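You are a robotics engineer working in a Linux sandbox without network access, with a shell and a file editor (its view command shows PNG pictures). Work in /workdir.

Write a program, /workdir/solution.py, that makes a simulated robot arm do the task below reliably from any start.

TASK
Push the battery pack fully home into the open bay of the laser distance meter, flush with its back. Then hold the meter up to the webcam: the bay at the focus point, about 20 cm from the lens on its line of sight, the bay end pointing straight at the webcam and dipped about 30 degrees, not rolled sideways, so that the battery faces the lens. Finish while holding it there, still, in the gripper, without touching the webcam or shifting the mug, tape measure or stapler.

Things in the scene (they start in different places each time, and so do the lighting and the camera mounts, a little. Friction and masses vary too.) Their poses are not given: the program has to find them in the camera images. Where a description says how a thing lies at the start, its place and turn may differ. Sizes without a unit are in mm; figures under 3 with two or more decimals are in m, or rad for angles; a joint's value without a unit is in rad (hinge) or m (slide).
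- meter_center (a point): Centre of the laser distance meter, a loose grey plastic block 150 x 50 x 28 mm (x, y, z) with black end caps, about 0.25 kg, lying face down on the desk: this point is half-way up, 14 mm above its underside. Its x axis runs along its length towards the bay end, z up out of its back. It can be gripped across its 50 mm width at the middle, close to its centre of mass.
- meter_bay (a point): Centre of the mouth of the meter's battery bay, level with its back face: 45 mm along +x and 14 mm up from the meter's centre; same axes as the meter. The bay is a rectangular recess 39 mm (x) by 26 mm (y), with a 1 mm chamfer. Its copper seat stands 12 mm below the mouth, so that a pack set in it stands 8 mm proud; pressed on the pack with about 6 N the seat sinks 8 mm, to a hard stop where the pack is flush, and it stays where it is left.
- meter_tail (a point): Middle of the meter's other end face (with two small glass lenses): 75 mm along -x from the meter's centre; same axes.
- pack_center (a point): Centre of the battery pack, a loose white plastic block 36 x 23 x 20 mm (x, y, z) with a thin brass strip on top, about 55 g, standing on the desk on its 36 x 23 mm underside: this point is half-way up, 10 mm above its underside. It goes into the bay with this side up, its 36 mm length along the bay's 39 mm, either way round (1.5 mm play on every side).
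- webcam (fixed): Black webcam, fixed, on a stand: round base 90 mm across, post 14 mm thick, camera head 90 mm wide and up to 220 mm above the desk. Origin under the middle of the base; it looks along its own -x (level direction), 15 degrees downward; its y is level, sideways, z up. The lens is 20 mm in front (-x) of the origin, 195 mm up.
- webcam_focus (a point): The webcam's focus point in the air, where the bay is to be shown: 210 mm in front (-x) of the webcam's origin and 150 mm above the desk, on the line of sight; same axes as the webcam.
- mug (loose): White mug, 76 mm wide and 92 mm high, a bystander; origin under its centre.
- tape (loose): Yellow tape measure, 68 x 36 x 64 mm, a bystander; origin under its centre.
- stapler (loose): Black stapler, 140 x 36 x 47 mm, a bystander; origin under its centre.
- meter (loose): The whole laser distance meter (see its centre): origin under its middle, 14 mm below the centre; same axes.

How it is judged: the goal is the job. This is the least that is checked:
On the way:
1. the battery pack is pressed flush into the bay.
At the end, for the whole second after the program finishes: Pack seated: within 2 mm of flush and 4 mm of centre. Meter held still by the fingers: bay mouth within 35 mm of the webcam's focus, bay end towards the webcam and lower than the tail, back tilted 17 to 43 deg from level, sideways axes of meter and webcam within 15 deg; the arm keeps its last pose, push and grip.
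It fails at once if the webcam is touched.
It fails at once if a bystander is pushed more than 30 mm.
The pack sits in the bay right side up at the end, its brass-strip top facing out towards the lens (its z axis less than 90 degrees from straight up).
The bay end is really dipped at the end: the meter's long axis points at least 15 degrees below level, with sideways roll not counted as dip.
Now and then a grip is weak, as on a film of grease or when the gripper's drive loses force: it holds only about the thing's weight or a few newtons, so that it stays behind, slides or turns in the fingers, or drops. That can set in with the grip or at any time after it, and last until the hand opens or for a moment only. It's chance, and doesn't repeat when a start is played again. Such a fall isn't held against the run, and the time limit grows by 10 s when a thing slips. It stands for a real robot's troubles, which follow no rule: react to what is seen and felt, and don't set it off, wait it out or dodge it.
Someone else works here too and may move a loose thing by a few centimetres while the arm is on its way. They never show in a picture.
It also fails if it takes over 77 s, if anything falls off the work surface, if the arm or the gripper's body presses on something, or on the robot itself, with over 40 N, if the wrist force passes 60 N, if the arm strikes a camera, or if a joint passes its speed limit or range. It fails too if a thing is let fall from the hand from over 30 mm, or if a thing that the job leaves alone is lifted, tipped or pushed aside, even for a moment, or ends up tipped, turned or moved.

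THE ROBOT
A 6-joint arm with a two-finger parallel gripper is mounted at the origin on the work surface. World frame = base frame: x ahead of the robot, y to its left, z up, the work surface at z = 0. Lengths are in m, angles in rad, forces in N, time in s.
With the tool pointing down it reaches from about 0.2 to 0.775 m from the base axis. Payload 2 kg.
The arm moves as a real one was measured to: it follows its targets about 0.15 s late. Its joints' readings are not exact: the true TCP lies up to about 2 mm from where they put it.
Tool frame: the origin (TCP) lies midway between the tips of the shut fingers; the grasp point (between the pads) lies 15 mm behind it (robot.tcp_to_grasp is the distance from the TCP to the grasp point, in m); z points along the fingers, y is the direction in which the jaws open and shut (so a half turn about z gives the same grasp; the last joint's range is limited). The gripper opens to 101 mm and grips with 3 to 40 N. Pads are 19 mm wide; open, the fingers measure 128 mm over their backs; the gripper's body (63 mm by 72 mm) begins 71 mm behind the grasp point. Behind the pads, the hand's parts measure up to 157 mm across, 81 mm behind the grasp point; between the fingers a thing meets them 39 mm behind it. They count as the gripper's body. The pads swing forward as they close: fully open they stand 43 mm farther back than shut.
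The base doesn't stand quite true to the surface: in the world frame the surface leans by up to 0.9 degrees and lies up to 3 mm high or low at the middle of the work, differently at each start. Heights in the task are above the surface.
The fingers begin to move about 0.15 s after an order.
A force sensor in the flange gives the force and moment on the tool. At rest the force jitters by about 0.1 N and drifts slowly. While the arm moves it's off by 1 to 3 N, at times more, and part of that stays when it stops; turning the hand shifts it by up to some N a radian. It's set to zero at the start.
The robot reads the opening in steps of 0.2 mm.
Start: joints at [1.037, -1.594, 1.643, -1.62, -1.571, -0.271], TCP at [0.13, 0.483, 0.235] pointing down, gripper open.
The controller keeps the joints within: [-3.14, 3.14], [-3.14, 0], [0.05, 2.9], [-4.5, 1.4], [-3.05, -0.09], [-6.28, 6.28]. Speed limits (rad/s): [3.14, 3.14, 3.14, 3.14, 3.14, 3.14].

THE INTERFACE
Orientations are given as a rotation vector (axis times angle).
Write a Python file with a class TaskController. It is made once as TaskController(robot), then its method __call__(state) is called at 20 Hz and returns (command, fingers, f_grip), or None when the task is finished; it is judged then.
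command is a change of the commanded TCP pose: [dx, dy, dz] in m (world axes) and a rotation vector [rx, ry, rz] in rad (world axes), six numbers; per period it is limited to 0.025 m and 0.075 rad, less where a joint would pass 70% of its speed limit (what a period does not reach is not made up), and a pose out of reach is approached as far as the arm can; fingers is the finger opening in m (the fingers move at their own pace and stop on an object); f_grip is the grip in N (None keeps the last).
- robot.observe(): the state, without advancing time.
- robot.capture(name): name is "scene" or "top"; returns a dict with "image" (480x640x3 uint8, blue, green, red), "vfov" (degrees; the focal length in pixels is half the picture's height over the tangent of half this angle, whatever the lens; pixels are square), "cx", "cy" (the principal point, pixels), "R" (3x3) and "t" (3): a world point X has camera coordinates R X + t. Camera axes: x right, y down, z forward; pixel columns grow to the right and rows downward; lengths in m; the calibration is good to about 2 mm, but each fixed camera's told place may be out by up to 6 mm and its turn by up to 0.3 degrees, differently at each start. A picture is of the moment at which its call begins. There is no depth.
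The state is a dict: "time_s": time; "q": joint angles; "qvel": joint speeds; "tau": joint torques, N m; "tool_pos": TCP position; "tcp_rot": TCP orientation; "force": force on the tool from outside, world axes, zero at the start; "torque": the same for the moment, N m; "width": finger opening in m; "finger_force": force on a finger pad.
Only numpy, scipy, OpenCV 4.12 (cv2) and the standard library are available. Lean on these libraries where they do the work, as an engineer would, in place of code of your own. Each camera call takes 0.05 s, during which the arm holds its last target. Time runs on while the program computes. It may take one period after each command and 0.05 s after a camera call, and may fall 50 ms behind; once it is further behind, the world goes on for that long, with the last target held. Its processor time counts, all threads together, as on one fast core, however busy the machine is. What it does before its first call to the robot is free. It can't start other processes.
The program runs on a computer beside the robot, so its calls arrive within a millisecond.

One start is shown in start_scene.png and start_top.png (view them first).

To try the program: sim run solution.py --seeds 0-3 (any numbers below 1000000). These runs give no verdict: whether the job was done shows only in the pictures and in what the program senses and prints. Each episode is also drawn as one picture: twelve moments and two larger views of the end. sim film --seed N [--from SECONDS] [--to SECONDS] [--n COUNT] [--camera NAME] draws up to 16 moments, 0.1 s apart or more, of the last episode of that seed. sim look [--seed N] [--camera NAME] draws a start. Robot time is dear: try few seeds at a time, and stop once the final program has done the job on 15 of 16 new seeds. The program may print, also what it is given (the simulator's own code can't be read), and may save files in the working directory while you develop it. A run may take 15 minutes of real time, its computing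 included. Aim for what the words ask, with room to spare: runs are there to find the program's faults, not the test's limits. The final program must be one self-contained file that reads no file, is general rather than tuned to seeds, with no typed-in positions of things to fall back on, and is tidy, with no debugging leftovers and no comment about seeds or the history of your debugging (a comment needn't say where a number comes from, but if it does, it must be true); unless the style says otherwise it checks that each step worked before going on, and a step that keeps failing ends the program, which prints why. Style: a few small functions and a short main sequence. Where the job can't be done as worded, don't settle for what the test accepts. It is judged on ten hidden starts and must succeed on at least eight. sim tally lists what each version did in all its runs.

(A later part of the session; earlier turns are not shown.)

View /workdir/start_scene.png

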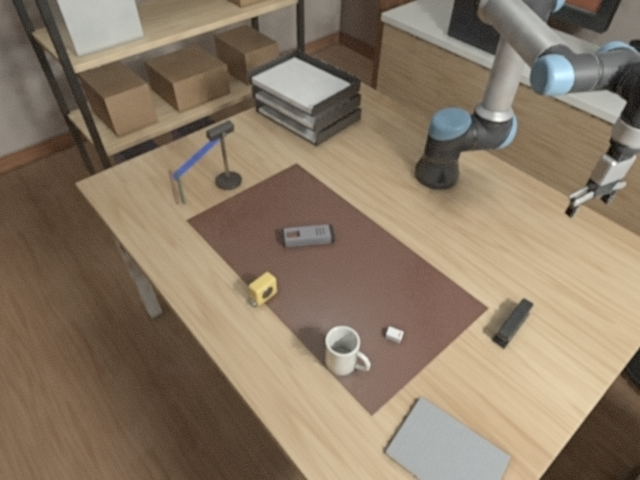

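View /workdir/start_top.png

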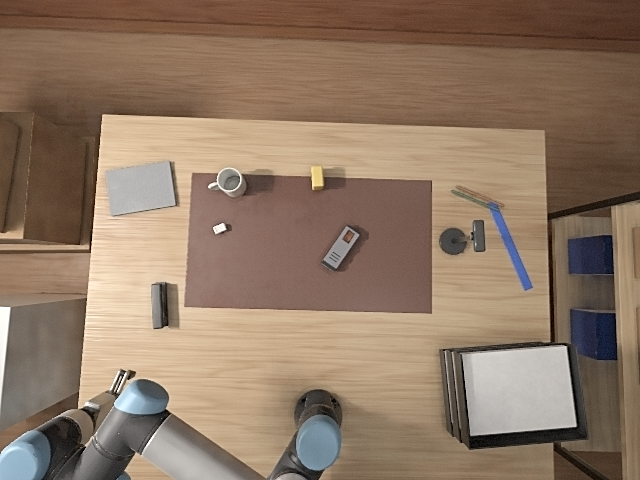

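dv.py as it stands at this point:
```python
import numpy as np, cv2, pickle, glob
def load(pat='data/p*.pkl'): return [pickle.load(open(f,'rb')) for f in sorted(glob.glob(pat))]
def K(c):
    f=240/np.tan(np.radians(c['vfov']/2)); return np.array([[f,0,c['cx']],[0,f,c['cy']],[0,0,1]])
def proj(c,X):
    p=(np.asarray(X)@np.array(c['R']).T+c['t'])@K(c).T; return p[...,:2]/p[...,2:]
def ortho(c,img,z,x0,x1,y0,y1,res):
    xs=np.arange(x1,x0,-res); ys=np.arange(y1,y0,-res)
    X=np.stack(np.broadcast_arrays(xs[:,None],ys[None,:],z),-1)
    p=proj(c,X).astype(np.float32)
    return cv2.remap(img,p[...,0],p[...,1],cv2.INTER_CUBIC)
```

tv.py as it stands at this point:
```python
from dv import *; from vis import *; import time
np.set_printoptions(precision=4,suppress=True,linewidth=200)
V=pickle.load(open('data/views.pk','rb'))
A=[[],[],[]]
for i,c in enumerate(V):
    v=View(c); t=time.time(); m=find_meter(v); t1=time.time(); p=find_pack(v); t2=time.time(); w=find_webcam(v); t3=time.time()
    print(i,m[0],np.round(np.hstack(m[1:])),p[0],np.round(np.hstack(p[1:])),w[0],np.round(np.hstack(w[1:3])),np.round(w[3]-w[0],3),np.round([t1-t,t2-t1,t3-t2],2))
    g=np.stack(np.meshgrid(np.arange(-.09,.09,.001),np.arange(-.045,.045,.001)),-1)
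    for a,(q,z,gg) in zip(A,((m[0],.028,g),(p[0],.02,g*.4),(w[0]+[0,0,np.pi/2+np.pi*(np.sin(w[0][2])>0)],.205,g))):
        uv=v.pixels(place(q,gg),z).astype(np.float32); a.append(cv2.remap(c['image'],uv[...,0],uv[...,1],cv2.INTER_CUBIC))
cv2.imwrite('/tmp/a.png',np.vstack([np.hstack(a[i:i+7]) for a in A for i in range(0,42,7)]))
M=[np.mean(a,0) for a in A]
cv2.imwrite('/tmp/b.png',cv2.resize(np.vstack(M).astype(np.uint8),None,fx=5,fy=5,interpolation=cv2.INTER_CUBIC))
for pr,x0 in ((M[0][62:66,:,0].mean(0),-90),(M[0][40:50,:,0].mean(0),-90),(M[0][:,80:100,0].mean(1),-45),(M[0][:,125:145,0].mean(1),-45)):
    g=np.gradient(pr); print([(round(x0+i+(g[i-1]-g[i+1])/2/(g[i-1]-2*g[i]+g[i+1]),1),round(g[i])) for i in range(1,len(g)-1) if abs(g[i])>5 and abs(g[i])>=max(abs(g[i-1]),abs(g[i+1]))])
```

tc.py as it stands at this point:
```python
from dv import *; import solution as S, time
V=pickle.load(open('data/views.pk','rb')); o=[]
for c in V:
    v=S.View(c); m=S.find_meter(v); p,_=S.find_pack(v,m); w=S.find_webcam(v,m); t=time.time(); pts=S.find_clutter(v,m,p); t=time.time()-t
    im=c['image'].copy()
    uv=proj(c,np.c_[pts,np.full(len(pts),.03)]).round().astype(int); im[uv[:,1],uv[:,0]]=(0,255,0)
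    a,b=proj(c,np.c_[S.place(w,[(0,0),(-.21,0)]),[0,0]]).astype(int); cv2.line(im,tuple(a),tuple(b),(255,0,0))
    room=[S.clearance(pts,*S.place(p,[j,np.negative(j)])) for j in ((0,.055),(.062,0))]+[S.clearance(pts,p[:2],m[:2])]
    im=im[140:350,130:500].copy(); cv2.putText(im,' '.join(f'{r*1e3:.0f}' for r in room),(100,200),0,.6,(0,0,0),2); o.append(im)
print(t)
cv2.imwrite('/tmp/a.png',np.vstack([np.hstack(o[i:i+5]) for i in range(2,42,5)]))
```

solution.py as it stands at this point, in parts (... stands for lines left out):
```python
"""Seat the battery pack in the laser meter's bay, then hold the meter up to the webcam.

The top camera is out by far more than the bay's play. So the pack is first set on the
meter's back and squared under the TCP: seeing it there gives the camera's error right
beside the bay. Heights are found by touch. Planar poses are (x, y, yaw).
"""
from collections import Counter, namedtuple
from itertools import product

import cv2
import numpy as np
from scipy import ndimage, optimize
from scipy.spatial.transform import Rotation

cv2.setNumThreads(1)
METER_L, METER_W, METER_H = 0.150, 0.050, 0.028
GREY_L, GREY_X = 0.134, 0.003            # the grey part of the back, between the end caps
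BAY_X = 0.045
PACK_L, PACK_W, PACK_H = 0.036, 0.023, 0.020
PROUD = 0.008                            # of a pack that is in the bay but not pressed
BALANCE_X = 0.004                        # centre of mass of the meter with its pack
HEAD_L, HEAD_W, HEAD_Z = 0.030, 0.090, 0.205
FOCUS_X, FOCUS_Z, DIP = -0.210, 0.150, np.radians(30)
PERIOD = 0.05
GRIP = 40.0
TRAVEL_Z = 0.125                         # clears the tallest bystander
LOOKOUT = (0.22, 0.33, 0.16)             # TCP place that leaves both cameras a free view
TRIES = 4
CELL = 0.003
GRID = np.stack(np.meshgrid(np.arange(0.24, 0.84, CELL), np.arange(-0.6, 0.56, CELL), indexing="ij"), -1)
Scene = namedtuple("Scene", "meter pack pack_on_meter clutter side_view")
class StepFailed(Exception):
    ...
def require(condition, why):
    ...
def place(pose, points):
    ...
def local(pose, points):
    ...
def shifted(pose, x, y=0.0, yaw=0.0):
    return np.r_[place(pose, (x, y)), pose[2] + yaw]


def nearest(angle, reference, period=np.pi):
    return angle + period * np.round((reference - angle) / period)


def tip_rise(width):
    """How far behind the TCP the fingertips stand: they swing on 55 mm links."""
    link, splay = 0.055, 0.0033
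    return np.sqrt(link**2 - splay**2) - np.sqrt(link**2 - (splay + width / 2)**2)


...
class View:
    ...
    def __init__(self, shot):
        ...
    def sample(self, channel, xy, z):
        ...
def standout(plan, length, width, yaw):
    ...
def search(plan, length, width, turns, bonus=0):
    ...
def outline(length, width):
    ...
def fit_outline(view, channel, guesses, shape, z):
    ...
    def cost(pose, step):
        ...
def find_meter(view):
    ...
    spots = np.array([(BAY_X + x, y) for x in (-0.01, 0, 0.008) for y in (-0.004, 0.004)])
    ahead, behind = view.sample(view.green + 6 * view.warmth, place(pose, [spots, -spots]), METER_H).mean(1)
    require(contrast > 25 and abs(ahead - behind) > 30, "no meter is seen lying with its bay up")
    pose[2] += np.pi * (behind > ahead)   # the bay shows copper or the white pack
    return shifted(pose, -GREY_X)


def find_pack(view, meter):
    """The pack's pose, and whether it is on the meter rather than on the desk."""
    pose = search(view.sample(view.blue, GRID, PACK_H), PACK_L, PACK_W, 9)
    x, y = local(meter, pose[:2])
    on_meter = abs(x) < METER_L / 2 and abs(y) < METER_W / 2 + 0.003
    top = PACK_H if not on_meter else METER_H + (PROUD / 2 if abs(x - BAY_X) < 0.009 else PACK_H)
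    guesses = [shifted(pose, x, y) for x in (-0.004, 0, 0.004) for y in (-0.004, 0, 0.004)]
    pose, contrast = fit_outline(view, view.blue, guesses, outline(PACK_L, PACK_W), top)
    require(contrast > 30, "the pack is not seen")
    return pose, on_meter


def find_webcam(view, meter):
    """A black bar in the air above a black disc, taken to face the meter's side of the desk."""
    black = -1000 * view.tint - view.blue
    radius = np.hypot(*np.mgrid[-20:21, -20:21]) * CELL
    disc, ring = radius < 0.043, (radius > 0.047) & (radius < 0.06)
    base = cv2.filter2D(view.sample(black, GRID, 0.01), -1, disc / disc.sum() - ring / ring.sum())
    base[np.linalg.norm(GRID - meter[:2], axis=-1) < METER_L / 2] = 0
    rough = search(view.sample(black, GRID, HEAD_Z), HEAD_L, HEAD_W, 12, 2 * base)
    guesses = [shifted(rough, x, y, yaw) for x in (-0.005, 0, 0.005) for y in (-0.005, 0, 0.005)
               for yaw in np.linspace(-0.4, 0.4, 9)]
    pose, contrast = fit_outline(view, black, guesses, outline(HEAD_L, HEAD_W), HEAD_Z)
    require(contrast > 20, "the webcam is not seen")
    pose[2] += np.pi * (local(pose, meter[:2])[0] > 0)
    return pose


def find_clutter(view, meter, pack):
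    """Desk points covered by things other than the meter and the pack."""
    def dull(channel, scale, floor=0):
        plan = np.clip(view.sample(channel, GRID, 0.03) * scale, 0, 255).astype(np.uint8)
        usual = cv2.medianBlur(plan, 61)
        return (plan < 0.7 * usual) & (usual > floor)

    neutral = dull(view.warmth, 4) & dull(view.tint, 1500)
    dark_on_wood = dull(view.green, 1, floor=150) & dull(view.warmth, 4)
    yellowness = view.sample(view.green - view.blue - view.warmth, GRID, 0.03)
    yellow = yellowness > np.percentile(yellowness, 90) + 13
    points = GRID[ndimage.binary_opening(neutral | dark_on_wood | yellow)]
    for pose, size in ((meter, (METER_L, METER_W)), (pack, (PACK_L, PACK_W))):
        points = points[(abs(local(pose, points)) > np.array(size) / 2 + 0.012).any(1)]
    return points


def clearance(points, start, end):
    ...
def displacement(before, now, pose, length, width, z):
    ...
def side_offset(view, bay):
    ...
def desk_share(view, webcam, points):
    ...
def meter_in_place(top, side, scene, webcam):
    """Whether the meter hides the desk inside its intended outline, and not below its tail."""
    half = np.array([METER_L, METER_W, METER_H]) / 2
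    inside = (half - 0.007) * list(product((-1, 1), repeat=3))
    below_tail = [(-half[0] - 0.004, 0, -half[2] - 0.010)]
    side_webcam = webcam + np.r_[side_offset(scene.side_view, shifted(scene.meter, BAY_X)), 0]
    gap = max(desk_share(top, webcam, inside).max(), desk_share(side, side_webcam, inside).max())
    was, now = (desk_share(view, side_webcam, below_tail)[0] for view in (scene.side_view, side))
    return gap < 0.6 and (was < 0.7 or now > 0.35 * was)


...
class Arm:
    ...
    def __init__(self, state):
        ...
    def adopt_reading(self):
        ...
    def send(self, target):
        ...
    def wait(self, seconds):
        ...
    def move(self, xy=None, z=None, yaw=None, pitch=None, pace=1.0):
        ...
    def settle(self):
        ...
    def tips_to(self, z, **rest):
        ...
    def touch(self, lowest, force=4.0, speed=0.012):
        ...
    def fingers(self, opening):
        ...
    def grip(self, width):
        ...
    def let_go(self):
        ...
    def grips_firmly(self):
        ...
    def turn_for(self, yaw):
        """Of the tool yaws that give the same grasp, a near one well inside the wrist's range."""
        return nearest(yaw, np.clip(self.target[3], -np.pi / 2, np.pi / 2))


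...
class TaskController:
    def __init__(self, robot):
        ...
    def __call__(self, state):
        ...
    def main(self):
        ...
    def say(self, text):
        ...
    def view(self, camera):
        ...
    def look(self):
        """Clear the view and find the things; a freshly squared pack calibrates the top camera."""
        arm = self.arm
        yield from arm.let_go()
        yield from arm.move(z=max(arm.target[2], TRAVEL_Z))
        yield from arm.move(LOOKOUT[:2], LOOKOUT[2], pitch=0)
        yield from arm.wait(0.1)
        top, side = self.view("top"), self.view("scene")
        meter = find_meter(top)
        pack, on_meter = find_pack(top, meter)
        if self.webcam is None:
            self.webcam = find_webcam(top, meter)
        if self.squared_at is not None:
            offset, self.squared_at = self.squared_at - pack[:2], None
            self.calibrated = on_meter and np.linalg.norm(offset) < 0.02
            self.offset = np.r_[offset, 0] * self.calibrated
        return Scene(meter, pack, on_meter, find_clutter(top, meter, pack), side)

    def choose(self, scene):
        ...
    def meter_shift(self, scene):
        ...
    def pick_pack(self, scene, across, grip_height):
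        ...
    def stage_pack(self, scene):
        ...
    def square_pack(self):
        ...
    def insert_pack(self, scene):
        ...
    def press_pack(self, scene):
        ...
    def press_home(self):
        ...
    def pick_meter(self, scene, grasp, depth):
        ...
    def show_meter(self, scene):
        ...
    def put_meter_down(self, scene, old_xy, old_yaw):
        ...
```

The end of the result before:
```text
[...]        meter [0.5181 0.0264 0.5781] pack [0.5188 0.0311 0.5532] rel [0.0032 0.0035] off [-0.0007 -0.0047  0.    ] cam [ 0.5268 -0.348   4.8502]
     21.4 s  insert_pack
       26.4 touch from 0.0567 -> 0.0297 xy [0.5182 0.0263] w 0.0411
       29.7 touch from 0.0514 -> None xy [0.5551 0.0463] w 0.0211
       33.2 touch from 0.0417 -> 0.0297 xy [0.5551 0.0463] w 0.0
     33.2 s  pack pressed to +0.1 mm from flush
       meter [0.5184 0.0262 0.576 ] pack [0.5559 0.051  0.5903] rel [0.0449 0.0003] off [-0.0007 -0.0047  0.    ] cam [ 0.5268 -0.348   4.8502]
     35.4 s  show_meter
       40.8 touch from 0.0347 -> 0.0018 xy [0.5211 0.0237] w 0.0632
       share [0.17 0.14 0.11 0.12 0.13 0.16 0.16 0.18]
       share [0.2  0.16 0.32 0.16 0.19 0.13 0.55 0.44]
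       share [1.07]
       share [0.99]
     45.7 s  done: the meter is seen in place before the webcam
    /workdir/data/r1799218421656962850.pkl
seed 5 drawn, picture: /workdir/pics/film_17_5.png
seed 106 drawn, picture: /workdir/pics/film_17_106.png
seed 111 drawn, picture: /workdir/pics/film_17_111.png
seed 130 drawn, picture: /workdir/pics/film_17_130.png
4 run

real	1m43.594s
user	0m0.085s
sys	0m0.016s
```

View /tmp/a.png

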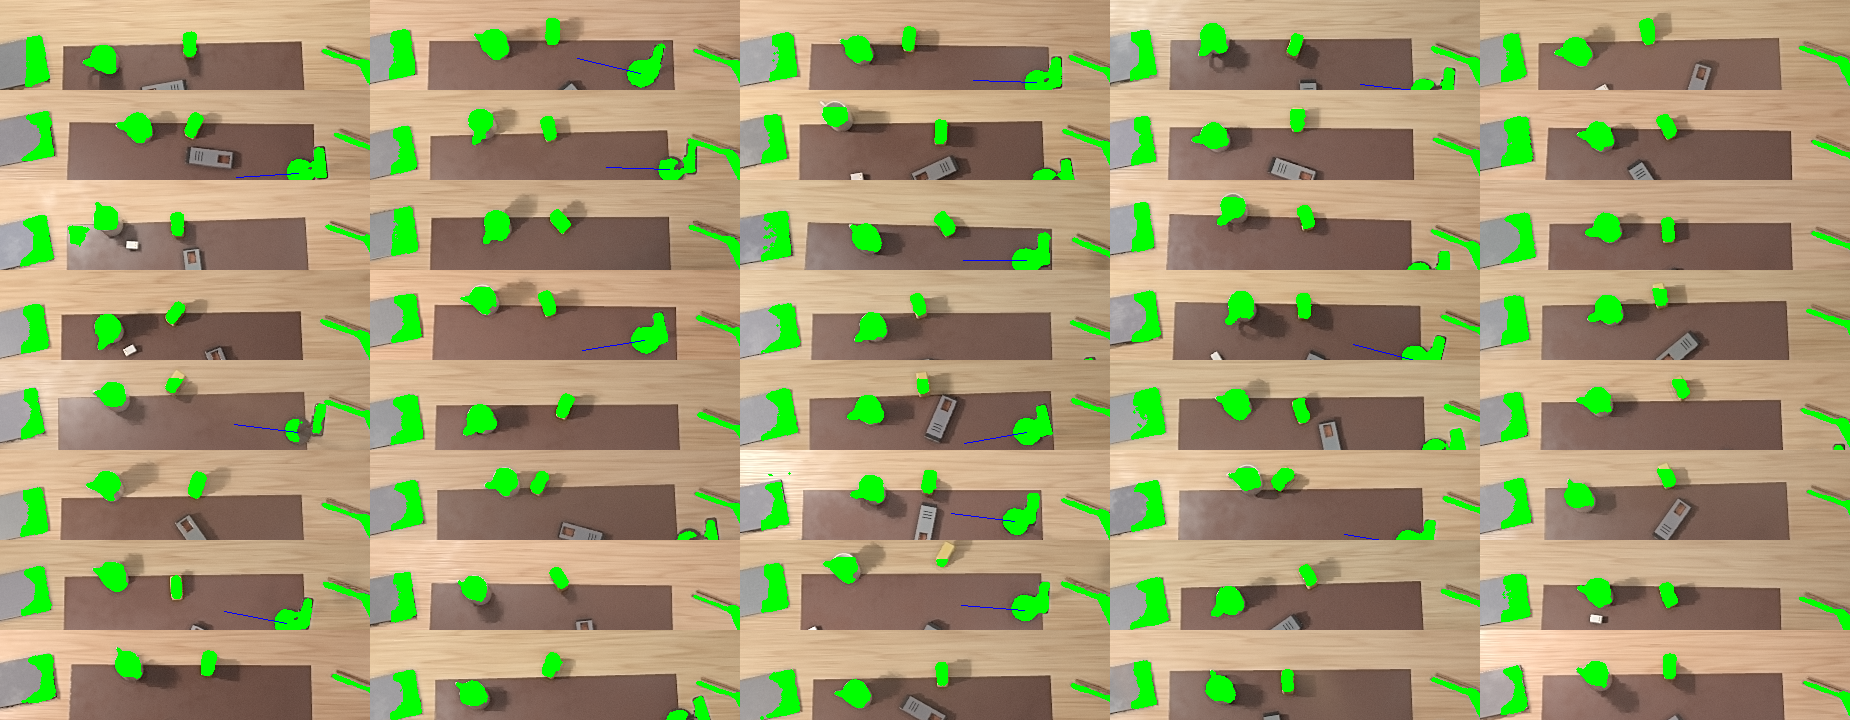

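```bash
cd /workdir; python3 - <<'E'
s=open('solution.py').read()
def rep(a,b):
    global s
    assert s.count(a)==1,a
    s=s.replace(a,b)
rep("np.clip(self.target[3], -np.pi / 2, np.pi / 2)","np.clip(0.8 * self.target[3], -1.3, 1.3)")
rep("    inside = (half - 0.007) * list(product((-1, 1), repeat=3))\n","    inside = (half - 0.007) * [(x, y, z) for x, z in ((1, 1), (-1, 1), (-1, -1)) for y in (-1, 1)]\n")
rep("from itertools import product\n","")
open('solution.py','w').write(s)
E
cat > by.py <<'E'
# bystanders: first look against last look, same camera
from dv import *; import sys
o=[]
for f in sys.argv[1:]:
    log,shots=pickle.load(open(f,'rb')); t=[c['image'][140:340,130:470] for _,n,c in shots[:-2] if n=='top']
    o.append(np.vstack([t[-1],np.clip(cv2.absdiff(t[0],t[-1]).astype(int)*4,0,255).astype(np.uint8)]))
while len(o)>4 and len(o)%4:o.append(o[0]*0)
cv2.imwrite('/tmp/b.png',np.vstack([np.hstack(o[i:i+4]) for i in range(0,len(o),4)]))
E
python3 by.py $(ls data/r*.pkl | tail -4)
cat > f1.py <<'E'
# fault test: aim 3 mm off (nudge), then report the meter as shifted once
import sys; sys.path.insert(0,'/workdir')
import numpy as np, dev, solution as S
_m=S.meter_in_place; n=[0]
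def mip(*a):
    n[0]+=1; return _m(*a) and n[0]>1
S.meter_in_place=mip
class TaskController(dev.TaskController):
    def insert_pack(s,sc):
        yield from super().insert_pack(sc._replace(meter=S.shifted(sc.meter,0,.003)))
E
cat > f2.py <<'E'
# fault test: pack released half over the bay
import sys; sys.path.insert(0,'/workdir')
import numpy as np, dev, solution as S
class TaskController(dev.TaskController):
    n=0
    def insert_pack(s,sc):
        s.n+=1
        if s.n>1: return (yield from super().insert_pack(sc))
        s.back=yield from s.pick_pack(sc,S.PACK_W,.01)
        yield from s.arm.tips_to(s.back+.02); m=sc.meter+s.offset
        yield from s.arm.move(S.place(m,(.033,0)),yaw=S.nearest(m[2],s.arm.target[3])); yield from s.arm.settle()
        raise S.StepFailed('injected') if (yield from s.arm.fingers(.035)) is None else 0
E
cat > f3.py <<'E'
# fault test: meter let go at the end of the carry
import sys; sys.path.insert(0,'/workdir')
import numpy as np, dev, solution as S
class TaskController(dev.TaskController):
    n=0
    def __call__(s,st):
        c=super().__call__(st)
        if c and abs(s.arm.target[4])>.4 and s.n<4:
            s.n+=1; return c[0],.052,c[2]
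        return c
E
sim run f1.py --seeds 119 > o1 & sim run f2.py --seeds 101 > o2 & sim run f3.py --seeds 102,118 > o3; wait; cat o1 o2 o3
```

View /tmp/b.png

```text
seed 119: ran (65.21 s, 0.46 s of it while the program computed)
  peaks (forces smoothed over 0.04 s; joint_speed as a share of its limit): {'wrist_N': 28.56, 'joint_speed': 0.57}; upsets: ['pack was moved 27 mm at 1.8 s']
  printed:
       meter [ 0.6021 -0.0506  0.1972] pack [0.4523 0.2239 0.085 ] rel [-0.0932  0.2986] off [0. 0. 0.] cam [ 0.5769 -0.3821  4.9011]
      0.8 s  stage_pack
      2.5 s  stage_pack failed: the pack has been moved
       meter [ 0.602  -0.0506  0.1971] pack [0.426  0.2177 0.0857] rel [-0.1201  0.2975] off [0. 0. 0.] cam [ 0.5769 -0.3821  4.9011]
      3.6 s  stage_pack
       8.0 touch from 0.0270 -> -0.0006 xy [0.426  0.2177] w 0.0512
       12.1 touch from 0.0472 -> 0.0303 xy [ 0.602  -0.0506] w 0.0215
       13.7 touch from 0.0336 -> 0.026 xy [ 0.602  -0.0506] w 0.0352
       meter [ 0.6024 -0.0506  0.1981] pack [ 0.6012 -0.0433  0.1847] rel [0.0002 0.0074] off [ 0.0011 -0.0074  0.    ] cam [ 0.5769 -0.3821  4.9011]
     19.2 s  insert_pack
       24.9 touch from 0.0530 -> 0.026 xy [ 0.6023 -0.0507] w 0.0411
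       27.6 touch from 0.0478 -> 0.0361 xy [ 0.647  -0.0462] w 0.0211
       28.4 touch from 0.0388 -> 0.0361 xy [ 0.649  -0.0458] w 0.0211
       29.4 touch from 0.0388 -> 0.0361 xy [ 0.6451 -0.0466] w 0.0211
       30.2 touch from 0.0388 -> 0.0361 xy [ 0.6466 -0.0442] w 0.0211
       31.9 touch from 0.0388 -> None xy [ 0.6474 -0.0481] w 0.0211
       35.4 touch from 0.0380 -> 0.0262 xy [ 0.6474 -0.0481] w 0.0
     35.4 s  pack pressed to +0.2 mm from flush
       meter [ 0.6027 -0.0506  0.1981] pack [ 0.6465 -0.0409  0.1523] rel [0.0448 0.001 ] off [ 0.0011 -0.0074  0.    ] cam [ 0.5769 -0.3821  4.9011]
     38.0 s  show_meter
       43.8 touch from 0.0310 -> -0.0015 xy [ 0.6077 -0.0572] w 0.0632
       share [0.14 0.18 0.11 0.08 0.13 0.09]
       share [-0.02  0.26  0.01 -0.02  0.06  0.17]
       share [0.82]
       share [1.07]
       52.2 touch from 0.0332 -> 0.0007 xy [ 0.5288 -0.1323] w 0.0492
     52.6 s  show_meter failed: the meter has shifted in the fingers
       meter [ 0.5272 -0.1213  4.9006] pack [ 0.5366 -0.1653  1.7395] rel [0.045 0.001] off [ 0.0011 -0.0074  0.    ] cam [ 0.5769 -0.3821  4.9011]
     55.2 s  show_meter
       61.2 touch from 0.0315 -> -0.0023 xy [ 0.529  -0.1326] w 0.063
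       share [0.14 0.19 0.12 0.11 0.15 0.11]
       share [-0.01  0.27  0.03 -0.02  0.03  0.11]
       share [0.83]
       share [1.02]
     63.9 s  done: the meter is seen in place before the webcam
    /workdir/data/r1799218597669649722.pkl
seed 119 drawn, picture: /workdir/pics/film_20_119.png
1 run
seed 101: stopped at 31.18 s: the force at the wrist passed 60 N (31.18 s, 0.33 s of it while the program computed)
  peaks (forces smoothed over 0.04 s; joint_speed as a share of its limit): {'wrist_N': 63.2, 'joint_speed': 0.54}
  printed:
       meter [ 0.643  -0.0219  4.5992] pack [0.4247 0.3675 2.7869] rel [-0.3623 -0.2609] off [0. 0. 0.] cam [ 0.5997 -0.3127  4.7987]
      0.8 s  stage_pack
       6.8 touch from 0.0270 -> -0.0066 xy [0.4247 0.3675] w 0.0511
       11.2 touch from 0.0412 -> 0.0309 xy [ 0.643  -0.0219] w 0.0215
       12.7 touch from 0.0342 -> 0.027 xy [ 0.643  -0.0219] w 0.035
       meter [ 0.6432 -0.022   4.5995] pack [ 0.6431 -0.0209  1.4486] rel [-0.0011 -0.0003] off [ 0.0002 -0.0011  0.    ] cam [ 0.5997 -0.3127  4.7987]
     18.3 s  insert_pack
       24.0 touch from 0.0540 -> 0.027 xy [ 0.6432 -0.0219] w 0.041
     25.9 s  insert_pack failed: injected
       meter [ 0.6434 -0.022   4.5972] pack [0.7008 0.213  1.581 ] rel [-0.2401  0.03  ] off [ 0.0002 -0.0011  0.    ] cam [ 0.5997 -0.3127  4.7987]
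     28.5 s  stage_pack
seed 101 drawn, picture: /workdir/pics/film_21_101.png
1 run
seed 102: ran (54.59 s, 0.54 s of it while the program computed)
  peaks (forces smoothed over 0.04 s; joint_speed as a share of its limit): {'wrist_N': 33.38, 'joint_speed': 0.44}; upsets: ['pack was moved 26 mm at 1.9 s']
  printed:
       meter [0.465  0.0701 5.5157] pack [0.5462 0.4369 0.151 ] rel [-0.1962  0.3203] off [0. 0. 0.] cam [ 0.6296 -0.3604  4.6518]
      0.8 s  stage_pack
      2.7 s  stage_pack failed: the pack has been moved
       meter [0.4649 0.0701 5.5154] pack [0.522  0.4456 0.0209] rel [-0.2197  0.3097] off [0. 0. 0.] cam [ 0.6296 -0.3604  4.6518]
      4.0 s  stage_pack
       8.6 touch from 0.0270 -> 0.0013 xy [0.522  0.4456] w 0.0511
       13.1 touch from 0.0491 -> 0.0304 xy [0.4649 0.0701] w 0.0215
       14.7 touch from 0.0336 -> 0.0259 xy [0.4649 0.0701] w 0.0352
       meter [0.4656 0.07   5.5172] pack [0.4698 0.0746 2.3582] rel [-0.0001  0.0063] off [-0.0046 -0.0045  0.    ] cam [ 0.6296 -0.3604  4.6518]
     19.6 s  insert_pack
       25.0 touch from 0.0528 -> 0.0258 xy [0.4652 0.0701] w 0.0411
       28.3 touch from 0.0475 -> None xy [0.4934 0.0343] w 0.0211
       31.9 touch from 0.0378 -> 0.0255 xy [0.4934 0.0343] w 0.0
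     31.9 s  pack pressed to -0.3 mm from flush
       meter [0.4659 0.07   5.5185] pack [0.4986 0.0387 2.3944] rel [0.0452 0.    ] off [-0.0046 -0.0045  0.    ] cam [ 0.6296 -0.3604  4.6518]
     33.9 s  show_meter
       39.1 touch from 0.0308 -> -0.0021 xy [0.4642 0.0627] w 0.0632
     42.2 s  show_meter failed: the thing slipped out of the fingers
       meter [ 0.6344 -0.0769  4.5811] pack [ 0.6292 -0.1211  1.5085] rel [0.0445 0.0006] off [-0.0046 -0.0045  0.    ] cam [ 0.6296 -0.3604  4.6518]
     44.4 s  show_meter
       50.5 touch from 0.0309 -> -0.0034 xy [ 0.6292 -0.0854] w 0.0632
       share [0.36 0.26 0.25 0.27 0.31 0.19]
       share [ 0.19  0.19  0.   -0.06  0.04  0.08]
       share [1.15]
       share [1.12]
     53.3 s  done: the meter is seen in place before the webcam
    /workdir/data/r1799218566820278233.pkl
seed 118: ran (55.97 s, 0.57 s of it while the program computed)
  peaks (forces smoothed over 0.04 s; joint_speed as a share of its limit): {'wrist_N': 23.62, 'joint_speed': 0.44}; upsets: ['pack was moved 15 mm at 1.7 s']
  printed:
       meter [0.6756 0.006  5.8501] pack [0.4673 0.3372 0.0668] rel [-0.3282  0.2132] off [0. 0. 0.] cam [ 0.6259 -0.2799  4.8652]
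      0.8 s  stage_pack
      2.5 s  stage_pack failed: the pack has been moved
       meter [0.6756 0.006  5.8497] pack [0.4534 0.3432 0.0556] rel [-0.3433  0.2127] off [0. 0. 0.] cam [ 0.6259 -0.2799  4.8652]
      3.6 s  stage_pack
       7.9 touch from 0.0270 -> 0.0008 xy [0.4534 0.3432] w 0.0511
       12.4 touch from 0.0486 -> 0.0306 xy [0.6756 0.006 ] w 0.0219
       14.0 touch from 0.0338 -> 0.0268 xy [0.6756 0.006 ] w 0.035
       meter [0.6758 0.0059 5.8504] pack [0.6737 0.0072 2.6784] rel [-0.0025  0.0003] off [ 0.0021 -0.0013  0.    ] cam [ 0.6259 -0.2799  4.8652]
     19.5 s  insert_pack
       25.3 touch from 0.0538 -> 0.0268 xy [0.6758 0.0059] w 0.0411
       28.7 touch from 0.0487 -> None xy [ 0.7188 -0.0143] w 0.0226
       32.3 touch from 0.0388 -> 0.0265 xy [ 0.7188 -0.0143] w 0.0
     32.3 s  pack pressed to -0.3 mm from flush
       meter [0.6761 0.0058 5.85  ] pack [ 0.7164 -0.0127  2.6823] rel [0.0443 0.0002] off [ 0.0021 -0.0013  0.    ] cam [ 0.6259 -0.2799  4.8652]
     35.0 s  show_meter
       41.0 touch from 0.0318 -> -0.0011 xy [0.6819 0.0028] w 0.063
     44.0 s  show_meter failed: the thing slipped out of the fingers
       meter [ 0.5977 -0.0043  4.7203] pack [ 0.599  -0.0466  1.5378] rel [0.0423 0.0009] off [ 0.0021 -0.0013  0.    ] cam [ 0.6259 -0.2799  4.8652]
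     46.0 s  show_meter
       51.9 touch from 0.0319 -> -0.0016 xy [ 0.5999 -0.0096] w 0.063
       share [0.33 0.25 0.16 0.13 0.19 0.1 ]
       share [0.07 0.44 0.16 0.04 0.04 0.08]
       share [1.07]
       share [1.02]
     54.7 s  done: the meter is seen in place before the webcam
    /workdir/data/r1799218569135147733.pkl
seed 102 drawn, picture: /workdir/pics/film_19_102.png
seed 118 drawn, picture: /workdir/pics/film_19_118.png
2 run
```

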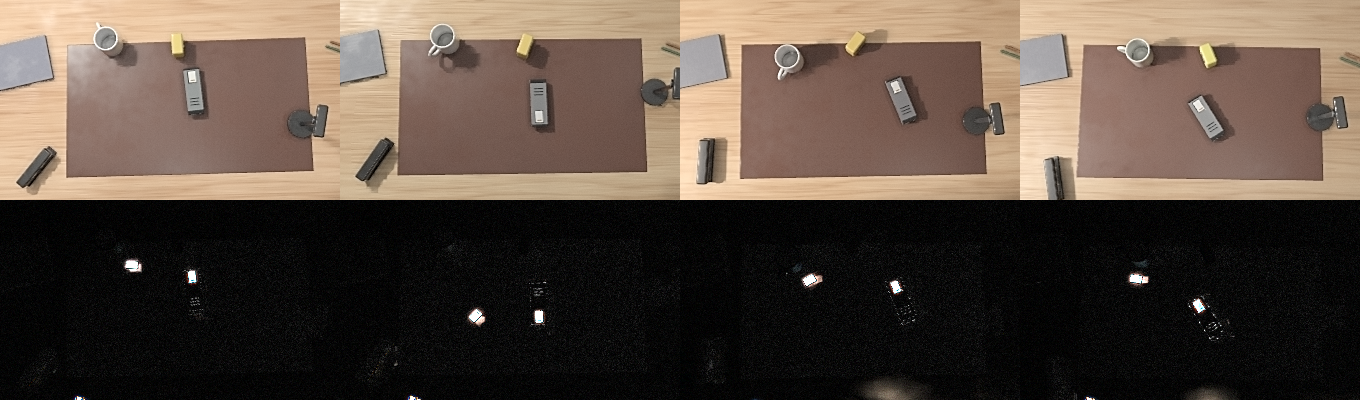

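```bash
cd /workdir; sim film --seed 101 --from 28.3 --to 28.5 --n 1 --camera top; python3 -c "
import cv2,glob,os
f=max(glob.glob('pics/*.png'),key=os.path.getmtime); a=cv2.imread(f); print(f,a.shape); cv2.imwrite('/tmp/a.png',a); cv2.imwrite('data/tilt.png',a)"
```

View /tmp/a.png

```text
picture: /workdir/pics/part_0_101.png
pics/part_0_101.png (450, 1200, 3)
```

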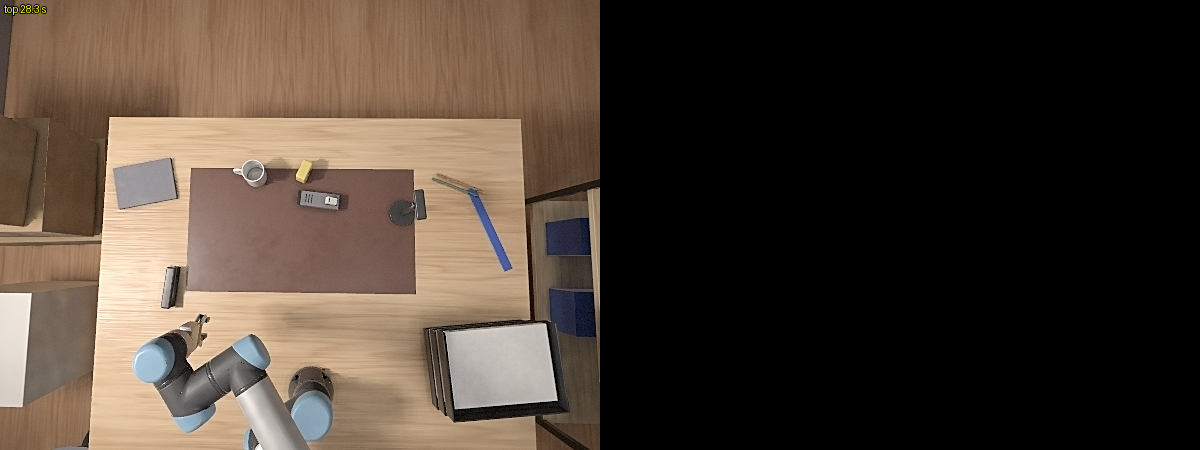

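```bash
cd /workdir; python3 - <<'E'
s=open('solution.py').read()
def rep(a,b):
    global s
    assert s.count(a)==1,a
    s=s.replace(a,b)
rep('''def find_pack(view, meter):
    """The pack's pose, and whether it is on the meter rather than on the desk."""
    pose = search(view.sample(view.blue, GRID, PACK_H), PACK_L, PACK_W, 9)
''','''def find_pack(view, meter, clutter):
    """The pack's pose, and whether it is on the meter rather than on the desk."""
    blobs, _ = ndimage.label(clutter)
    large = clutter & (np.bincount(blobs.ravel())[blobs] * CELL**2 > 2.5 * PACK_L * PACK_W)
    taken = ndimage.binary_dilation(large, iterations=6) & ~covers(meter, METER_L, METER_W)
    pose = search(view.sample(view.blue, GRID, PACK_H), PACK_L, PACK_W, 9, -40 * taken)
''')
rep('''def find_clutter(view, meter, pack):
    """Desk points covered by things other than the meter and the pack."""''','''def find_clutter(view, meter):
    """The grid cells covered by things other than the meter."""''')
rep('''    points = GRID[ndimage.binary_opening(neutral | dark_on_wood | yellow)]
    for pose, size in ((meter, (METER_L, METER_W)), (pack, (PACK_L, PACK_W))):
        points = points[(abs(local(pose, points)) > np.array(size) / 2 + 0.012).any(1)]
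    return points
''','''    return ndimage.binary_opening(neutral | dark_on_wood | yellow) & ~covers(meter, METER_L, METER_W)
''')
rep('''def tip_rise(''','''def covers(pose, length, width):
    """The grid cells under a rectangle and its blurred fringe."""
    return (abs(local(pose, GRID)) < np.array([length, width]) / 2 + 0.012).all(-1)


def tip_rise(''')
rep('''        pack, on_meter = find_pack(top, meter)
''','''        clutter = find_clutter(top, meter)
        pack, on_meter = find_pack(top, meter, clutter)
''')
rep("find_clutter(top, meter, pack), side)","GRID[clutter & ~covers(pack, PACK_L, PACK_W)], side)")
open('solution.py','w').write(s)
E
cat > tm.py <<'E'
from dv import *; import solution as S
np.set_printoptions(precision=3,suppress=True,linewidth=200)
V=[('v%d'%i,c) for i,c in enumerate(pickle.load(open('data/views.pk','rb')))]
c=dict(V[0][1]); c['image']=cv2.resize(cv2.imread('data/tilt.png')[:,:600],(640,480),interpolation=cv2.INTER_CUBIC); V.append(('tilt',c))
for f in sorted(glob.glob('data/r*.pkl')):
    log,shots=pickle.load(open(f,'rb'))
    V+=[(f[-9:-4]+' %.0f'%t,c) for k,(t,n,c) in enumerate(shots[:-1]) if n=='top' and np.abs(log[np.argmin([abs(l[0]['time_s']-t) for l in log])][1][4])<.1]
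R=[]
def search(plan,length,width,turns,bonus=0):
    yaws=np.arange(turns)*np.pi/turns; raw=np.array([S.standout(plan,length,width,y) for y in yaws]); sc=raw+bonus
    k,i,j=np.unravel_index(sc.argmax(),sc.shape); far=np.linalg.norm(S.GRID-S.GRID[i,j],axis=-1)>.07
    R.append([round(float(x)) for x in(sc[k,i,j],sc.max(0)[far].max(),raw.max(0)[far].max())]); return np.r_[S.GRID[i,j],yaws[k]]
S.search=search
_f=S.fit_outline
def fo(*a):
    r=_f(*a); R[-1].append(round(float(r[1]))); return r
S.fit_outline=fo
out=[]
for n,c in V:
    v=S.View(c); R.clear(); m=S.find_meter(v); p,on=S.find_pack(v,m,S.find_clutter(v,m)); w=S.find_webcam(v,m)
    out.append((n,on,[list(r) for r in R]))
for k,name in enumerate(('meter','pack','webcam')):
    print(name,len(out),'min contrast',min(o[2][k][3] for o in out))
    for o in sorted(out,key=lambda o:o[2][k][0]-o[2][k][1])[:8]: print('  ',o[0],o[1],o[2][k])
E
python3 tm.py
```

```text
meter 96 min contrast 51
   v25 False [48, 24, 24, 58]
   v7 False [46, 20, 20, 51]
   v6 False [51, 23, 23, 61]
   v22 False [42, 14, 14, 57]
   46453 1 False [47, 19, 19, 60]
   49722 19 True [53, 25, 25, 78]
   47733 20 True [50, 21, 21, 69]
   v11 False [50, 20, 20, 71]
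pack 96 min contrast 59
   v0 False [49, 36, 42, 92]
   13801 0 False [49, 36, 42, 92]
   62850 5 False [47, 32, 40, 115]
   tilt True [31, 15, 39, 59]
   v29 False [55, 35, 35, 91]
   78233 4 False [49, 28, 28, 82]
   v26 False [52, 30, 30, 88]
   59350 31 True [46, 24, 31, 73]
webcam 96 min contrast 33
   v23 False [141, 124, 34, 37]
   v22 False [116, 82, 27, 34]
   v31 False [137, 101, 25, 63]
   v14 False [180, 124, 33, 50]
   v33 False [160, 104, 29, 75]
   v18 False [186, 126, 34, 39]
   v37 False [196, 134, 34, 81]
   84465 31 True [194, 130, 39, 42]
```

```bash
cd /workdir; python3 - <<'E'
s=open('solution.py').read()
def rep(a,b):
    global s
    assert s.count(a)==1,a
    s=s.replace(a,b)
rep("    pose = search(view.sample(view.blue, GRID, PACK_H), PACK_L, PACK_W, 9, -40 * taken)\n",
"    white = np.maximum(view.blue - view.warmth, 100)\n    pose = search(view.sample(white, GRID, PACK_H), PACK_L, PACK_W, 9, -40 * taken)\n")
rep('''    disc, ring = radius < 0.043, (radius > 0.047) & (radius < 0.06)
    base = cv2.filter2D(view.sample(black, GRID, 0.01), -1, disc / disc.sum() - ring / ring.sum())
''','''    disc, ring = np.uint8(radius < 0.03), (radius > 0.047) & (radius < 0.06)
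    floor = view.sample(black, GRID, 0.01)
    base = cv2.erode(cv2.GaussianBlur(floor, (0, 0), 3), disc) - cv2.filter2D(floor, -1, ring / ring.sum())
''')
open('solution.py','w').write(s)
E
python3 tm.py; python3 tc.py
```

```text
meter 96 min contrast 51
   v25 False [48, 24, 24, 58]
   v7 False [46, 20, 20, 51]
   v6 False [51, 23, 23, 61]
   v22 False [42, 14, 14, 57]
   46453 1 False [47, 19, 19, 60]
   49722 19 True [53, 25, 25, 78]
   47733 20 True [50, 21, 21, 69]
   v11 False [50, 20, 20, 71]
pack 96 min contrast 70
   tilt True [27, 13, 38, 70]
   62850 5 False [35, 21, 38, 115]
   62850 35 True [51, 21, 38, 82]
   77149 18 True [41, 10, 21, 88]
   47733 46 True [40, 9, 36, 88]
   78233 34 True [47, 15, 21, 79]
   06599 31 True [43, 10, 32, 82]
   46453 18 True [43, 10, 31, 95]
webcam 96 min contrast 34
   v22 False [101, 50, 27, 34]
   v23 False [128, 72, 34, 37]
   v31 False [124, 64, 25, 63]
   v33 False [150, 61, 29, 75]
   v4 False [168, 78, 32, 77]
   39294 0 False [168, 78, 32, 77]
   39294 15 True [167, 76, 33, 78]
   39294 29 True [167, 76, 32, 78]
Traceback (most recent call last):
  File "/workdir/tc.py", line 4, in <module>
    v=S.View(c); m=S.find_meter(v); p,_=S.find_pack(v,m); w=S.find_webcam(v,m); t=time.time(); pts=S.find_clutter(v,m,p); t=time.time()-t
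                                        ~~~~~~~~~~~^^^^^
TypeError: find_pack() missing 1 required positional argument: 'clutter'
```

```bash
cd /workdir; cat > f4.py <<'E'
# fault test: pack let go in the middle of the first carry
import sys; sys.path.insert(0,'/workdir')
import numpy as np, dev, solution as S
class TaskController(dev.TaskController):
    n=0
    def __call__(s,st):
        c=super().__call__(st)
        if c and s.n<3 and (s.n or s.arm.held and np.hypot(*c[0][:2])>.012):
            s.n+=1; return c[0],s.arm.held+.0005,c[2]
        return c
E
sim run f2.py --seeds 101 > o2 & sim run f4.py --seeds 120,127 > o3; wait; cat o2 o3
```

```text
seed 101: stopped at 87.00 s: out of time (87.0 s, 0.82 s of it while the program computed)
  peaks (forces smoothed over 0.04 s; joint_speed as a share of its limit): {'wrist_N': 20.91, 'joint_speed': 0.54}
  printed:
       meter [ 0.643  -0.0219  4.5992] pack [0.4247 0.3675 2.7866] rel [-0.3623 -0.2609] off [0. 0. 0.] cam [ 0.5997 -0.3127  4.7987]
      0.8 s  stage_pack
       6.8 touch from 0.0270 -> -0.0066 xy [0.4247 0.3675] w 0.0511
      7.8 s  stage_pack failed: the thing slipped out of the fingers
       meter [ 0.6431 -0.0219  4.6008] pack [0.4234 0.3651 2.7831] rel [-0.3601 -0.2614] off [0. 0. 0.] cam [ 0.5997 -0.3127  4.7987]
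      9.5 s  stage_pack
       13.8 touch from 0.0204 -> -0.0066 xy [0.4234 0.3651] w 0.0511
       18.2 touch from 0.0412 -> 0.031 xy [ 0.6431 -0.0219] w 0.0215
       19.8 touch from 0.0342 -> 0.027 xy [ 0.6431 -0.0219] w 0.035
       meter [ 0.6432 -0.022   4.5996] pack [ 0.6431 -0.0209  1.447 ] rel [-0.001  -0.0002] off [ 0.0002 -0.001   0.    ] cam [ 0.5997 -0.3127  4.7987]
     25.4 s  insert_pack
       31.1 touch from 0.0540 -> 0.027 xy [ 0.6433 -0.0219] w 0.041
     33.0 s  insert_pack failed: injected
       meter [ 0.6434 -0.0219  4.5992] pack [ 0.6324 -0.0738  0.0126] rel [ 0.0529 -0.005 ] off [ 0.0002 -0.001   0.    ] cam [ 0.5997 -0.3127  4.7987]
     35.5 s  stage_pack
       39.7 touch from 0.0540 -> 0.0457 xy [ 0.6326 -0.0748] w 0.0411
     40.4 s  stage_pack failed: gripped 16.1 mm instead of 23 mm
       meter [ 0.6434 -0.0219  4.5987] pack [ 0.6324 -0.0741  0.0254] rel [ 0.0531 -0.005 ] off [ 0.0002 -0.001   0.    ] cam [ 0.5997 -0.3127  4.7987]
     42.9 s  stage_pack
       46.8 touch from 0.0540 -> 0.0456 xy [ 0.6326 -0.0751] w 0.0411
     47.5 s  stage_pack failed: gripped 16.1 mm instead of 23 mm
       meter [ 0.6434 -0.0218  4.5989] pack [ 0.6407 -0.0667  1.4434] rel [0.0449 0.0023] off [ 0.0002 -0.001   0.    ] cam [ 0.5997 -0.3127  4.7987]
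     50.0 s  press_pack
       55.1 touch from 0.0470 -> 0.0272 xy [ 0.6386 -0.0675] w 0.035
       56.7 touch from 0.0406 -> 0.0392 xy [ 0.6386 -0.0675] w 0.0189
     56.7 s  press_pack failed: the pack does not go flush
       meter [ 0.6435 -0.021   4.604 ] pack [ 0.6404 -0.0644  1.4232] rel [0.0436 0.0016] off [ 0.0002 -0.001   0.    ] cam [ 0.5997 -0.3127  4.7987]
     59.7 s  stage_pack
       65.1 touch from 0.0542 -> 0.0272 xy [ 0.6406 -0.0654] w 0.041
       67.1 touch from 0.0469 -> 0.0457 xy [0.6434 0.0022] w 0.0211
       69.9 touch from 0.0490 -> 0.0269 xy [0.6434 0.0022] w 0.035
       meter [ 0.6445 -0.0212  4.6106] pack [0.6423 0.0034 1.4712] rel [-0.0242 -0.0047] off [ 0.0013 -0.0012  0.    ] cam [ 0.5997 -0.3127  4.7987]
     75.4 s  insert_pack
       81.1 touch from 0.0539 -> 0.0269 xy [0.6436 0.0022] w 0.041
       84.5 touch from 0.0487 -> None xy [ 0.6412 -0.0671] w 0.0219
seed 101 drawn, picture: /workdir/pics/film_22_101.png
1 run
seed 120: ran (29.85 s, 0.35 s of it while the program computed)
  peaks (forces smoothed over 0.04 s; joint_speed as a share of its limit): {'wrist_N': 24.32, 'joint_speed': 0.45}
  printed:
       meter [ 0.5197 -0.1439  2.4471] pack [0.428  0.4151 1.1606] rel [ 0.4282 -0.3709] off [0. 0. 0.] cam [ 0.5408 -0.4583  4.7   ]
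      0.8 s  stage_pack
       5.5 touch from 0.0270 -> -0.0049 xy [0.428  0.4151] w 0.0512
      7.5 s  stage_pack failed: the thing slipped out of the fingers
       meter [ 0.5197 -0.1439  2.4484] pack [0.4378 0.2658 3.0359] rel [ 0.3248 -0.2628] off [0. 0. 0.] cam [ 0.5408 -0.4583  4.7   ]
      9.1 s  stage_pack
       14.3 touch from 0.0221 -> -0.0038 xy [0.4378 0.2658] w 0.0512
     15.0 s  stage_pack failed: gripped 18.7 mm instead of 23 mm
       meter [ 0.5197 -0.1439  2.4486] pack [0.4353 0.2578 3.0364] rel [ 0.3215 -0.2551] off [0. 0. 0.] cam [ 0.5408 -0.4583  4.7   ]
     16.9 s  stage_pack
       21.1 touch from 0.0221 -> -0.0037 xy [0.4353 0.2578] w 0.0512
     21.8 s  stage_pack failed: gripped 18.7 mm instead of 23 mm
       meter [ 0.5197 -0.1439  2.4479] pack [ 0.4344  0.2499 -0.1124] rel [ 0.3174 -0.2483] off [0. 0. 0.] cam [ 0.5408 -0.4583  4.7   ]
     23.7 s  stage_pack
       27.9 touch from 0.0221 -> -0.0037 xy [0.4344 0.2499] w 0.0512
     28.6 s  stage_pack failed: gripped 18.7 mm instead of 23 mm
     28.6 s  giving up: stage_pack has failed 4 times
    /workdir/data/r1799218859209884385.pkl
seed 127: ran (30.37 s, 0.38 s of it while the program computed)
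  peaks (forces smoothed over 0.04 s; joint_speed as a share of its limit): {'wrist_N': 27.46, 'joint_speed': 0.48}
  printed:
       meter [ 0.5655 -0.0686  0.1126] pack [0.4019 0.3435 2.2183] rel [-0.1162  0.4279] off [0. 0. 0.] cam [ 0.5185 -0.3092  4.5537]
      0.8 s  stage_pack
       5.8 touch from 0.0270 -> -0.0036 xy [0.4019 0.3435] w 0.0511
      8.0 s  stage_pack failed: the thing slipped out of the fingers
       meter [ 0.5653 -0.0685  0.1126] pack [0.4292 0.2069 1.5778] rel [-0.1043  0.2889] off [0. 0. 0.] cam [ 0.5185 -0.3092  4.5537]
     10.1 s  stage_pack
       14.4 touch from 0.0234 -> -0.0035 xy [0.4292 0.2069] w 0.0511
     15.1 s  stage_pack failed: gripped 18.9 mm instead of 23 mm
       meter [ 0.5654 -0.0685  0.1117] pack [0.4292 0.2069 1.577 ] rel [-0.1046  0.2889] off [0. 0. 0.] cam [ 0.5185 -0.3092  4.5537]
     17.0 s  stage_pack
       21.4 touch from 0.0234 -> -0.0035 xy [0.4292 0.2069] w 0.0511
     22.1 s  stage_pack failed: gripped 18.9 mm instead of 23 mm
       meter [ 0.5654 -0.0685  0.1121] pack [0.4292 0.2069 1.5772] rel [-0.1045  0.2889] off [0. 0. 0.] cam [ 0.5185 -0.3092  4.5537]
     24.0 s  stage_pack
       28.4 touch from 0.0234 -> -0.0035 xy [0.4292 0.2069] w 0.0511
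     29.1 s  stage_pack failed: gripped 18.9 mm instead of 23 mm
     29.1 s  giving up: stage_pack has failed 4 times
    /workdir/data/r1799218852579763360.pkl
seed 120 drawn, picture: /workdir/pics/film_24_120.png
seed 127 drawn, picture: /workdir/pics/film_24_127.png
2 run
```

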